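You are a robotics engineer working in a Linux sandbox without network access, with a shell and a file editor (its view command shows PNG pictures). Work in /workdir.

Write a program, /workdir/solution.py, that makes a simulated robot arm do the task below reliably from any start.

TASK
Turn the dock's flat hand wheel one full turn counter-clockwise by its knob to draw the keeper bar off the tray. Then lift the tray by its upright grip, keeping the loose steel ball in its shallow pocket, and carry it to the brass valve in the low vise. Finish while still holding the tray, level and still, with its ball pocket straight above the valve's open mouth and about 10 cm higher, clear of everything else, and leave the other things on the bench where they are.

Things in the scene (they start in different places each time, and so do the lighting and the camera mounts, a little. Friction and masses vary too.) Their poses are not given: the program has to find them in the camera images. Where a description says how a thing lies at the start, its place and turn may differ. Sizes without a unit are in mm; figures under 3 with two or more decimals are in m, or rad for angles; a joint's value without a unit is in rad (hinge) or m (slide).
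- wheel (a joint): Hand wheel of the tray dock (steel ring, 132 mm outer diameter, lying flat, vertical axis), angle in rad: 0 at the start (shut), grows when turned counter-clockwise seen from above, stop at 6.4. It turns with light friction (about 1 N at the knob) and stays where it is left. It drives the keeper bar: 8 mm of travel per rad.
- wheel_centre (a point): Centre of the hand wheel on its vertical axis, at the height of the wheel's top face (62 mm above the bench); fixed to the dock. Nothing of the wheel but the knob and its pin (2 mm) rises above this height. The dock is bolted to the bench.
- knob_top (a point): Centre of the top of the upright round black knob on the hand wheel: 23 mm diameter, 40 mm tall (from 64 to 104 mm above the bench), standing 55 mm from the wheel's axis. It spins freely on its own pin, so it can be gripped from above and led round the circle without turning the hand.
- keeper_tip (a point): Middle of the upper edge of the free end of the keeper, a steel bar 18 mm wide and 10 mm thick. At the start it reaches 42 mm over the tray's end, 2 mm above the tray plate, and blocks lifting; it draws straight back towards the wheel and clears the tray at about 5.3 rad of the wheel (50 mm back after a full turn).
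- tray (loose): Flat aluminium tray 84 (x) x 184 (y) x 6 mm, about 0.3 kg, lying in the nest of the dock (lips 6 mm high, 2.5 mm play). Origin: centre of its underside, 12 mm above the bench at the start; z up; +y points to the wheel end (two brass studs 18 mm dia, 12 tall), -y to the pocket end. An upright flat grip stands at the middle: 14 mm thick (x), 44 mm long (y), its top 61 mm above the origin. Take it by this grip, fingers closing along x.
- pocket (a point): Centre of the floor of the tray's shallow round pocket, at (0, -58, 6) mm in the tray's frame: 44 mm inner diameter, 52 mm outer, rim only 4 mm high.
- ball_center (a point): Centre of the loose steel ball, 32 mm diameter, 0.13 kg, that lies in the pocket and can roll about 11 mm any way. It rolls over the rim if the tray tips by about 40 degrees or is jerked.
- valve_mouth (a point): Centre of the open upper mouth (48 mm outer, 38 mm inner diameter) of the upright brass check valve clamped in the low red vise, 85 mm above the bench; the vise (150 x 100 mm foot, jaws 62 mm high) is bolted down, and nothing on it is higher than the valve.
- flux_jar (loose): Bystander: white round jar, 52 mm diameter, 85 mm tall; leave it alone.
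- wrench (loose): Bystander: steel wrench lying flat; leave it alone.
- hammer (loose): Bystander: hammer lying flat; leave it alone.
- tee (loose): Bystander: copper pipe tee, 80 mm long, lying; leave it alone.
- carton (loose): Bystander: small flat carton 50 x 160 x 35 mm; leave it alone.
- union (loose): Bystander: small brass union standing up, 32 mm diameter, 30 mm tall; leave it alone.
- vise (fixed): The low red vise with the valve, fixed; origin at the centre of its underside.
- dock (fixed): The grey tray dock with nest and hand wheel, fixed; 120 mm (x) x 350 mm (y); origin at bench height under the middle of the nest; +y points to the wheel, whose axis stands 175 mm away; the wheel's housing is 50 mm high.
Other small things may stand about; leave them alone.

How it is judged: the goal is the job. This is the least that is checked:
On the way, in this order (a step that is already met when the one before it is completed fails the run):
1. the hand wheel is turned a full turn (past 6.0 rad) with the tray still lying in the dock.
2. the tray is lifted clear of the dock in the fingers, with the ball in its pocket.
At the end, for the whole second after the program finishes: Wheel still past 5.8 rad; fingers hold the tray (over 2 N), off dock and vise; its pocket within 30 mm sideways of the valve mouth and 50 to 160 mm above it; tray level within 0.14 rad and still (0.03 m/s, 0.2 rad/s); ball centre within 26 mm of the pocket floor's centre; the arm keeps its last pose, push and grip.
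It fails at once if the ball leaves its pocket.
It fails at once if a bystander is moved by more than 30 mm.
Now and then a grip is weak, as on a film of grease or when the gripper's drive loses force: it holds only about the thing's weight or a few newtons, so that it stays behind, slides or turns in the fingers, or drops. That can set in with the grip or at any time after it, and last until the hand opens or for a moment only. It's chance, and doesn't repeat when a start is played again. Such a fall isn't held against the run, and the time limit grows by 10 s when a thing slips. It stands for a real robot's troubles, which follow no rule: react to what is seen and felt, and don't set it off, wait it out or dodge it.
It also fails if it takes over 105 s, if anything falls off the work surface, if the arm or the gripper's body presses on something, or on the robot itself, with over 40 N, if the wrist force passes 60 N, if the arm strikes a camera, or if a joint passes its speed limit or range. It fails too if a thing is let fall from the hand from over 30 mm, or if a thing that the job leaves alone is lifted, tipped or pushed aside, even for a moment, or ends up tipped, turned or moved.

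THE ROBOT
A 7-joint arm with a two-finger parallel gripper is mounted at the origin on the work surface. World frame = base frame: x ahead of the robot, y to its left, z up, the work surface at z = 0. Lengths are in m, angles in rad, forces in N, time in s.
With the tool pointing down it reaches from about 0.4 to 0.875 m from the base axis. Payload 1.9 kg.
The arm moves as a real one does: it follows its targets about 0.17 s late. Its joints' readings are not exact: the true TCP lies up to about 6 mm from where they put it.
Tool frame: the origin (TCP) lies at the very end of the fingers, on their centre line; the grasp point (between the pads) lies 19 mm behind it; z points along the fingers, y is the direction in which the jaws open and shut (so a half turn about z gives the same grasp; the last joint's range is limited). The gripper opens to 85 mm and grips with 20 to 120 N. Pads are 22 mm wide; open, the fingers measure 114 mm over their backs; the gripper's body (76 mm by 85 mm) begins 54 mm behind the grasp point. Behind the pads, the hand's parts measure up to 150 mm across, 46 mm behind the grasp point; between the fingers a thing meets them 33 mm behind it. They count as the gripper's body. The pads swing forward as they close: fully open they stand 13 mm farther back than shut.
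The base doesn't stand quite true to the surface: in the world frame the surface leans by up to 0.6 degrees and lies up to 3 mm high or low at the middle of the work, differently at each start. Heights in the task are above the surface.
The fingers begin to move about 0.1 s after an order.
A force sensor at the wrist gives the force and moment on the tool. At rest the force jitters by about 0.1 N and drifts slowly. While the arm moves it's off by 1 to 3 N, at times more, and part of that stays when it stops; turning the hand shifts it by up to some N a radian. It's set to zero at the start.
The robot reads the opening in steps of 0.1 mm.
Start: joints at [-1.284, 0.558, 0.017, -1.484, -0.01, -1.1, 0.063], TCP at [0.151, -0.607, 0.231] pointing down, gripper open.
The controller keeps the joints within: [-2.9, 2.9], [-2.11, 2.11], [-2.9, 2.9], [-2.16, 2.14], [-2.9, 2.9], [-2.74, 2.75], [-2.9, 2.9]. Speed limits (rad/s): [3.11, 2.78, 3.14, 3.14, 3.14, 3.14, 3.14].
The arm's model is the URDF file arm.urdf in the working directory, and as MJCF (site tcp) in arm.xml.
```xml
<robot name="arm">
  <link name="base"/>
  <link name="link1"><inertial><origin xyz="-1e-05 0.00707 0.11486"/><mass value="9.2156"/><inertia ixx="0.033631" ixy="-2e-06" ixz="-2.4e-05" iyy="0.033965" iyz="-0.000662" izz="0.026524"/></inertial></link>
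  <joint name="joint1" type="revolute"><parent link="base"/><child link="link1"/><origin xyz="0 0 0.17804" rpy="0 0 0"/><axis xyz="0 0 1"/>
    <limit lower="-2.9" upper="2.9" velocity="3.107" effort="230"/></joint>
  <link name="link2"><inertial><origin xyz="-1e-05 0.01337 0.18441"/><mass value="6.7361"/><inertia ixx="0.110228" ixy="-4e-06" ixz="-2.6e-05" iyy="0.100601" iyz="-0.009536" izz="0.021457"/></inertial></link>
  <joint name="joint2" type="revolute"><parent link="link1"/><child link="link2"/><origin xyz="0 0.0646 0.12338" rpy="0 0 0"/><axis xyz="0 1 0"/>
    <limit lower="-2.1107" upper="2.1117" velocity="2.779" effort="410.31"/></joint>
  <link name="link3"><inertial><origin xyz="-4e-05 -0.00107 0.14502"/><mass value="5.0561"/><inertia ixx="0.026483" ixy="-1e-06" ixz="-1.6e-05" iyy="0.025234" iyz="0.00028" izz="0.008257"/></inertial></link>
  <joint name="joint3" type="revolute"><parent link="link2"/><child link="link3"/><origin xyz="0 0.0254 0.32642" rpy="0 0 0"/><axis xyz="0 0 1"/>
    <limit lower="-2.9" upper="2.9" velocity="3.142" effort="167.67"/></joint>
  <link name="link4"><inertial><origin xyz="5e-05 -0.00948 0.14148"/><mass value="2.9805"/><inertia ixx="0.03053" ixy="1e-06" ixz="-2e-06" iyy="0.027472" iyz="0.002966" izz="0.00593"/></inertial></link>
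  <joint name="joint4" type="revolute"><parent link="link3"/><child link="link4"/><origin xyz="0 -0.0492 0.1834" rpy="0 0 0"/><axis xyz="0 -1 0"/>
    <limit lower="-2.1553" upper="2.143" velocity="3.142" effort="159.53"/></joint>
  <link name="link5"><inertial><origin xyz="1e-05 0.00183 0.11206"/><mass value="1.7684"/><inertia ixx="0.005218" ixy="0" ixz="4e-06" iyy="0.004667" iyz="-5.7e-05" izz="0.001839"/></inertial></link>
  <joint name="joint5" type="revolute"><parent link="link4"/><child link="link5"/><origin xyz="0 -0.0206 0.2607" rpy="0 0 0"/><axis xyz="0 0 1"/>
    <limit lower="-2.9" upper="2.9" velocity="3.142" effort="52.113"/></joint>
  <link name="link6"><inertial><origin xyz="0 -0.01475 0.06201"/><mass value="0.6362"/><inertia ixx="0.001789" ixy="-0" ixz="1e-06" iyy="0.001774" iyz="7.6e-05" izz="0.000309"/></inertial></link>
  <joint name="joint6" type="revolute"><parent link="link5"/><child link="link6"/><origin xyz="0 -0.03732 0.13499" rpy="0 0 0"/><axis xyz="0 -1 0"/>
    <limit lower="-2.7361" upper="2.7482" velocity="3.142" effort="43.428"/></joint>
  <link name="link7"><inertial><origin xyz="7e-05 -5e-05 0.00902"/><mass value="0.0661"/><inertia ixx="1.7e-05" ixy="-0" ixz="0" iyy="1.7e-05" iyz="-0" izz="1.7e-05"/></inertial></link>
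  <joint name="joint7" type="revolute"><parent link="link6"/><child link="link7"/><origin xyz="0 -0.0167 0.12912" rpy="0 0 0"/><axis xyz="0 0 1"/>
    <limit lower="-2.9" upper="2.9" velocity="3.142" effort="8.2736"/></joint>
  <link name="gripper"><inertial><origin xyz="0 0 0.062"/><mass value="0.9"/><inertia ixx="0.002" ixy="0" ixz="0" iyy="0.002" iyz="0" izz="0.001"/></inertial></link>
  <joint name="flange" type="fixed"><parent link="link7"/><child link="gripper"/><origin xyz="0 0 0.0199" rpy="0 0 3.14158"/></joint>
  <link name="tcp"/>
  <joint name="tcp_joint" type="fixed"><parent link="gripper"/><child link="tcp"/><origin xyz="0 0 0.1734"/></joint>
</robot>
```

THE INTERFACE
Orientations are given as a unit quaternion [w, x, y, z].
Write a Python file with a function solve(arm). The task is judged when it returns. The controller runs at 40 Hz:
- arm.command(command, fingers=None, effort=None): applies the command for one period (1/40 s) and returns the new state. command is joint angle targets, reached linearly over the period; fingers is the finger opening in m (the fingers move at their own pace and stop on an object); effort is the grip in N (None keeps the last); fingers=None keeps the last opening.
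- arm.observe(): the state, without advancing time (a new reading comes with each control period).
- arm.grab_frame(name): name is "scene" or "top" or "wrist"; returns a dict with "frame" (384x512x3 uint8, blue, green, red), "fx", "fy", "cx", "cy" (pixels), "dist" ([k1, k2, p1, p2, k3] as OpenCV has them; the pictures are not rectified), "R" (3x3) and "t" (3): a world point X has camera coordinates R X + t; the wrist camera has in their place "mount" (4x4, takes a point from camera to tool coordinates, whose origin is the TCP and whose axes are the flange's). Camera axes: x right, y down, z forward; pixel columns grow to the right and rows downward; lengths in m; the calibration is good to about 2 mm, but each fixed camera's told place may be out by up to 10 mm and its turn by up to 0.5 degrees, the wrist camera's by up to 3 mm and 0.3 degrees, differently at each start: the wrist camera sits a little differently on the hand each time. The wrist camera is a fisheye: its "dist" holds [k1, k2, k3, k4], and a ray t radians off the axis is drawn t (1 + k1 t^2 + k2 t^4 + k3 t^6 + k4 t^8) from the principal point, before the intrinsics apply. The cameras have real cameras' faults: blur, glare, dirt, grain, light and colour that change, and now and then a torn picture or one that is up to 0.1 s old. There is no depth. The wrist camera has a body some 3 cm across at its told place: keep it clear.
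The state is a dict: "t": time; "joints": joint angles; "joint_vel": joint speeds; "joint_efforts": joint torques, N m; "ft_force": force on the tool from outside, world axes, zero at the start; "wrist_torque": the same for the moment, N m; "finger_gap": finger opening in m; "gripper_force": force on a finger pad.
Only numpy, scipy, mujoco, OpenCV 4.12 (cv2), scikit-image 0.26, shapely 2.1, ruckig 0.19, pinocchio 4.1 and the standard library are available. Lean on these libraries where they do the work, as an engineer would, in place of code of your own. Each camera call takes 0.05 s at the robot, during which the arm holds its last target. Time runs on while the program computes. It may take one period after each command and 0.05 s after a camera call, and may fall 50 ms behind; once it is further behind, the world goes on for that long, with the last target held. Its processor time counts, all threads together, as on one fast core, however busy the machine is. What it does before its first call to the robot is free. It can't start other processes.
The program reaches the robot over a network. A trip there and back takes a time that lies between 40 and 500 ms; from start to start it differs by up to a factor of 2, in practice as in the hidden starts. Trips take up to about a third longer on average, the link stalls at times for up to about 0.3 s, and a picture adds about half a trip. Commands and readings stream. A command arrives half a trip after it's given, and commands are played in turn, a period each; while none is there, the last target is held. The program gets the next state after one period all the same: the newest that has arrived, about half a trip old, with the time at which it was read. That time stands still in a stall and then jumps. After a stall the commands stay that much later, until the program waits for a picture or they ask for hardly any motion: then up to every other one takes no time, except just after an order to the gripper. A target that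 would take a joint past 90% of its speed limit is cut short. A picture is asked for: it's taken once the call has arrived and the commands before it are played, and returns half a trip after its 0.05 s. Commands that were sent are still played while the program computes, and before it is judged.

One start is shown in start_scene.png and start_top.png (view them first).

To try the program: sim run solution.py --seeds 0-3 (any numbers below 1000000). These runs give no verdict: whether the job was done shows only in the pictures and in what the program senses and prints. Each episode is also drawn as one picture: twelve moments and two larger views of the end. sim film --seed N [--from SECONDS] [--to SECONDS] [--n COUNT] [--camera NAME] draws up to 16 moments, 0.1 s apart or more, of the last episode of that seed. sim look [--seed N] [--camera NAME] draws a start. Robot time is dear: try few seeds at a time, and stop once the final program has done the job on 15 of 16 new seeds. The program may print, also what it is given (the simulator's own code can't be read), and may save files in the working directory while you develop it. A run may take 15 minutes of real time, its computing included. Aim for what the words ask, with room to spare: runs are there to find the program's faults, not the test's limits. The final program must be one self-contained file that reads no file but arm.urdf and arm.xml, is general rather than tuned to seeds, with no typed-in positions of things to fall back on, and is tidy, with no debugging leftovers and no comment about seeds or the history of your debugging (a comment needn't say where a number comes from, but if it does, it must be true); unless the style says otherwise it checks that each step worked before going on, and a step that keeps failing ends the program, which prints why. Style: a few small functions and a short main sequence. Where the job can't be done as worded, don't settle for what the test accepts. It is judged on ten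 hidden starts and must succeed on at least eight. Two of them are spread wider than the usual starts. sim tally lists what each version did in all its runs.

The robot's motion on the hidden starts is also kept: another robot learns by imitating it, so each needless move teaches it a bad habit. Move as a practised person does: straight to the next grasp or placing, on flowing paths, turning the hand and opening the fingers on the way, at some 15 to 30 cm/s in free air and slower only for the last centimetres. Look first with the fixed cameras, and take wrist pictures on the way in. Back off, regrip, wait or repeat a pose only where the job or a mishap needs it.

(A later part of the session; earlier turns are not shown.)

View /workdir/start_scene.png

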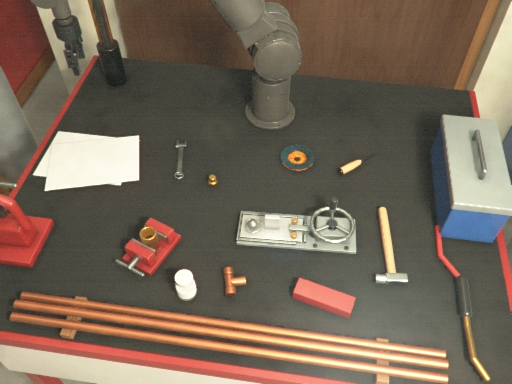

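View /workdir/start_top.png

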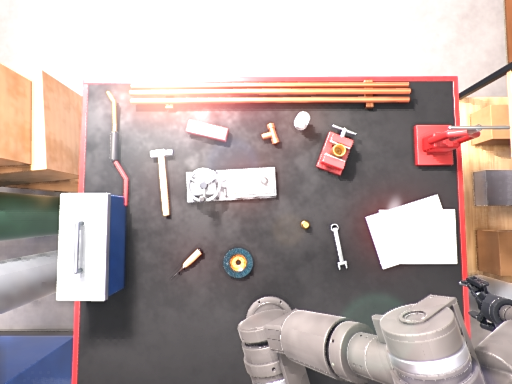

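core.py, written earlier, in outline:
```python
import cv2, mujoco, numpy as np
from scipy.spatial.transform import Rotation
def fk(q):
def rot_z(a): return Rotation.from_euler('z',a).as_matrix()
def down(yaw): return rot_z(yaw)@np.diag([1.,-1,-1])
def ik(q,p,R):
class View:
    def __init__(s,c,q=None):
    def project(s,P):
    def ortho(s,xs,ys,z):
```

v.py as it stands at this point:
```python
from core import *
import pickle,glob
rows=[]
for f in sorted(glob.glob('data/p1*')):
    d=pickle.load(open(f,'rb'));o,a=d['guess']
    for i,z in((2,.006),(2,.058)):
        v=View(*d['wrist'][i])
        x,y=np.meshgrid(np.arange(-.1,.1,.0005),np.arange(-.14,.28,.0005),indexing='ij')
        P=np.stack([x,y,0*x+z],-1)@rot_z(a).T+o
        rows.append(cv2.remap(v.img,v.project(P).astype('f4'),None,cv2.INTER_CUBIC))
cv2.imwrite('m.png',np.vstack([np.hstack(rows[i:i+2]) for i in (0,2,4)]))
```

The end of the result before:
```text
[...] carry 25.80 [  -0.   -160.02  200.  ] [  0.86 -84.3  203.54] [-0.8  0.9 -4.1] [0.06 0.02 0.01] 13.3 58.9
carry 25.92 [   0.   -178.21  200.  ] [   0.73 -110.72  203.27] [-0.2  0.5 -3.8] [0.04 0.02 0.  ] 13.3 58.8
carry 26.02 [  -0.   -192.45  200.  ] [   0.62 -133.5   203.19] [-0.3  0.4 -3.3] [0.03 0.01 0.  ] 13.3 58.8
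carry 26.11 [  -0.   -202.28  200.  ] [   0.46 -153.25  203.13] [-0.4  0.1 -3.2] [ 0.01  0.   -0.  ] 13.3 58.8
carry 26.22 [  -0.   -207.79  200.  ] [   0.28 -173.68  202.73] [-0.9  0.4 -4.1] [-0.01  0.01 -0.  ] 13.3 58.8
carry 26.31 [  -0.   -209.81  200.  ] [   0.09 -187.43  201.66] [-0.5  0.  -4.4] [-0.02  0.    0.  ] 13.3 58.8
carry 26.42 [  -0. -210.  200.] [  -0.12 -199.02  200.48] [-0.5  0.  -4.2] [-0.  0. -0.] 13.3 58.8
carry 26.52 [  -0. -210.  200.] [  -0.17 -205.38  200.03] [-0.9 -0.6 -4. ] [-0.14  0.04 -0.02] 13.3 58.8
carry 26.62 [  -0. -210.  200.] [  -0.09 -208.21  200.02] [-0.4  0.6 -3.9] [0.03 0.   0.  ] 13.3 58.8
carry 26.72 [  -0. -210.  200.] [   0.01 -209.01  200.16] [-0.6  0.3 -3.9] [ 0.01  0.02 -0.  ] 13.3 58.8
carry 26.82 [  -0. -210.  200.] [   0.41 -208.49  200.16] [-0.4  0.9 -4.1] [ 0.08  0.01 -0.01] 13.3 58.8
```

```bash
cd /workdir; cp data/p2_x.pkl data/p2_4.pkl; python -c "
import cv2,numpy as np,pickle
d=pickle.load(open('data/p2_4.pkl','rb'))
im=[cv2.resize(w[0]['frame'][0:330,130:380],None,fx=2,fy=2,interpolation=cv2.INTER_CUBIC) for w in d['wrist']];print(len(im))
im.append(im[0]*0)
cv2.imwrite('m.png',np.vstack([np.hstack(im[:4]),np.hstack(im[4:8])]))
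"
```

View /workdir/m.png

```text
7
```

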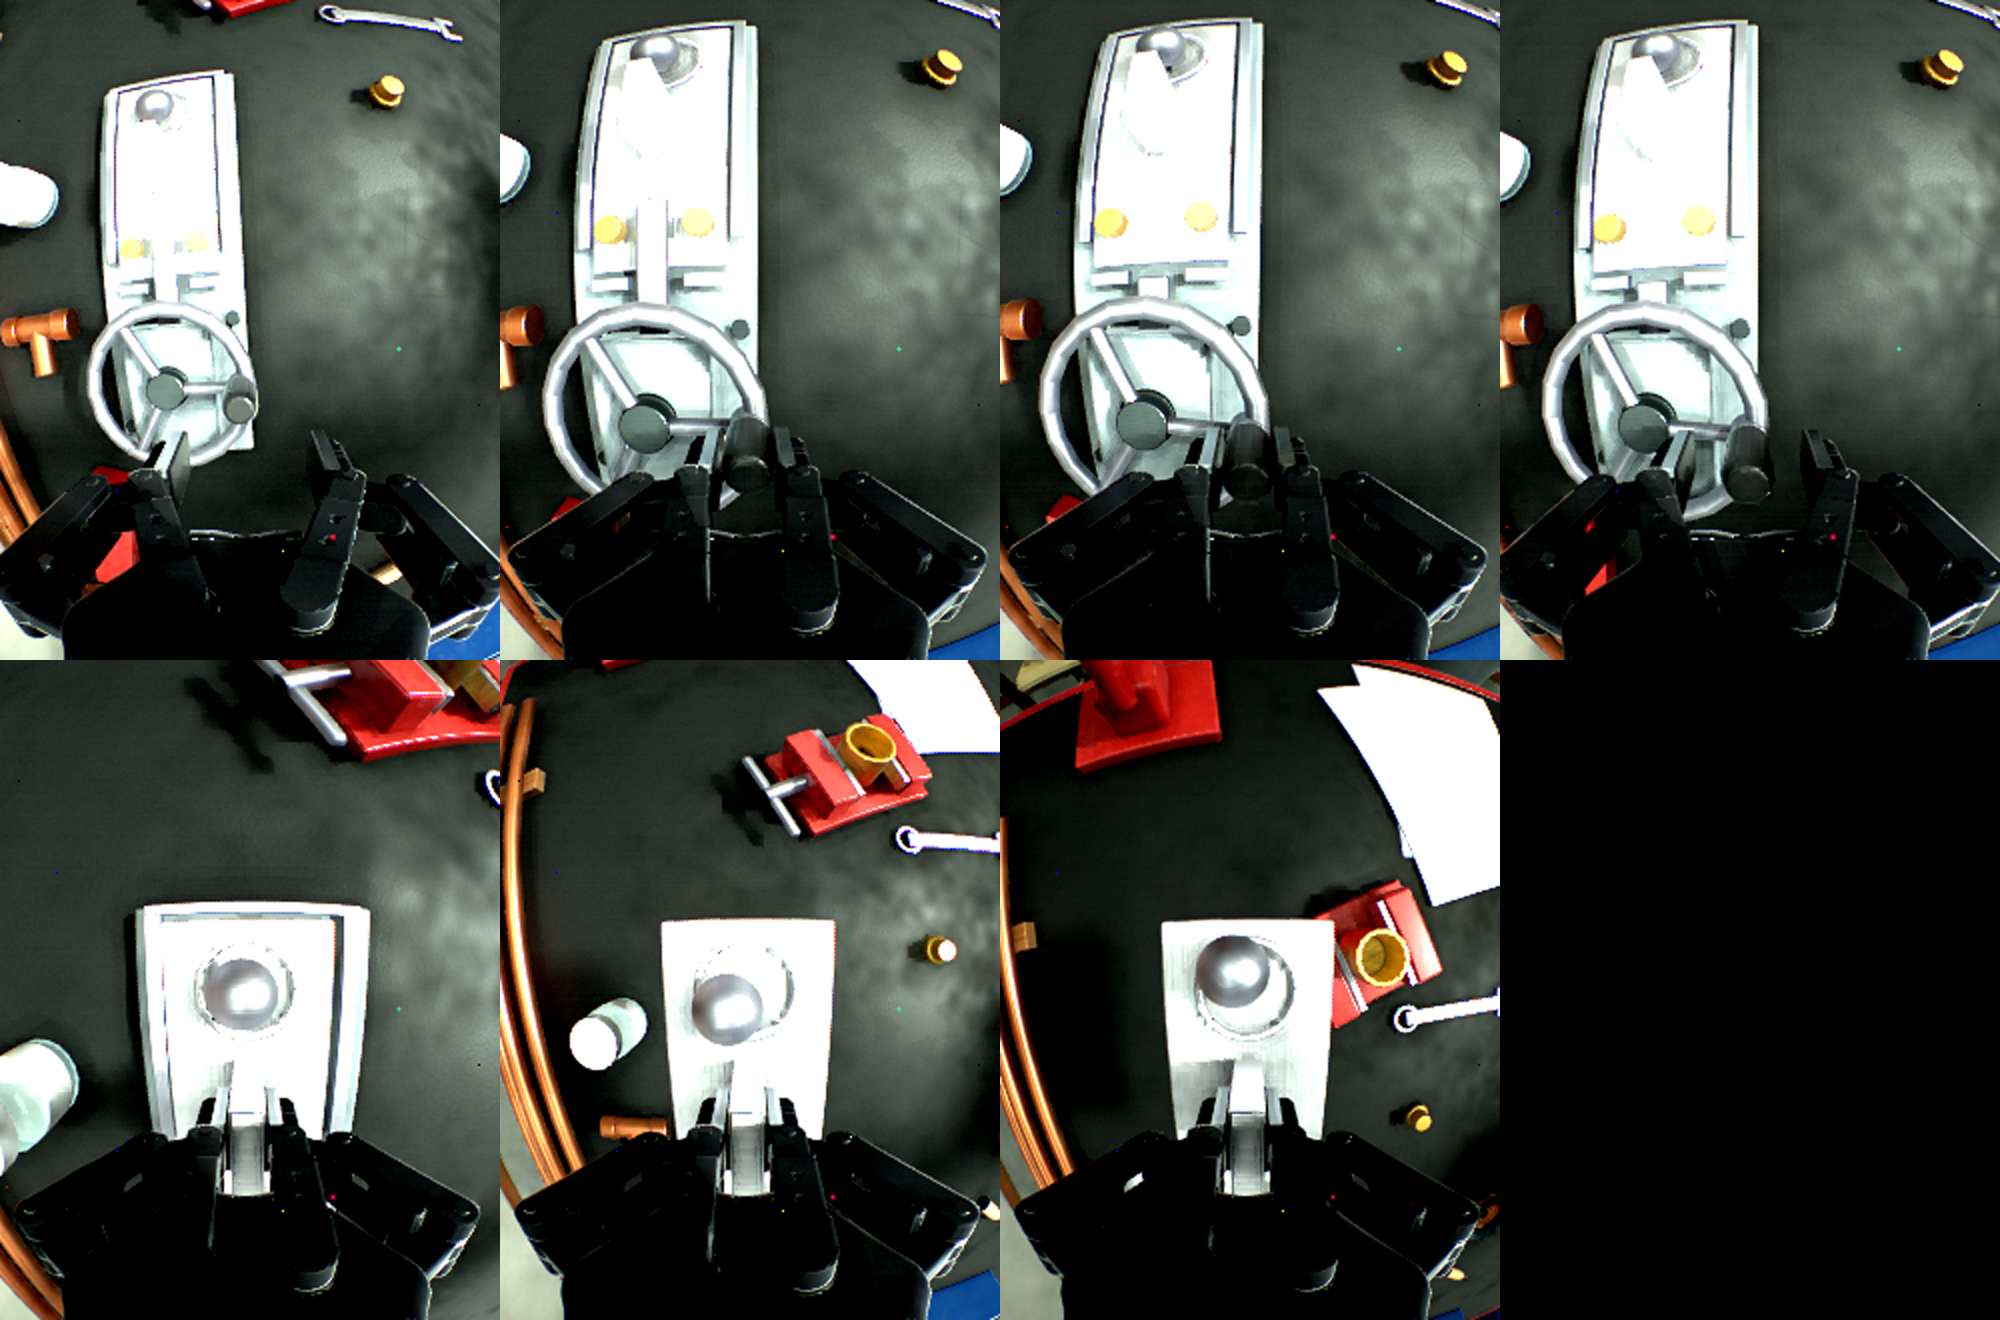

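```bash
cd /workdir; cat > v.py <<'E'
from core import *
import pickle,glob
ims=[]
for f in sorted(glob.glob('data/p1*'))+['data/p2_4.pkl']:
    d=pickle.load(open(f,'rb'));c,q=d['wrist'][1 if 'p1' in f else 0];v=View(c,q);p,R=fk(q)
    g,zb=(.0427,-.013) if 'p1' in f else (.0275,-.004)
    im=cv2.resize((255*(v.img/255.)**.5).astype('u1'),None,fx=3,fy=3,interpolation=cv2.INTER_CUBIC)
    for s in(1,-1):
        for P in ([.011,g*s,zb],[-.011,g*s,zb],[.011,g*s,zb-.0375],[-.011,g*s,zb-.0375]):
            u=v.project((R@P+p)[None])[0];cv2.circle(im,tuple(((u+.5)*3-.5).round().astype(int)),2,(0,0,255),-1)
    ims.append(im[600:,300:1260])
cv2.imwrite('m.png',np.vstack([np.hstack(ims[:2]),np.hstack(ims[2:])]))
E
python v.py
```

View /workdir/m.png

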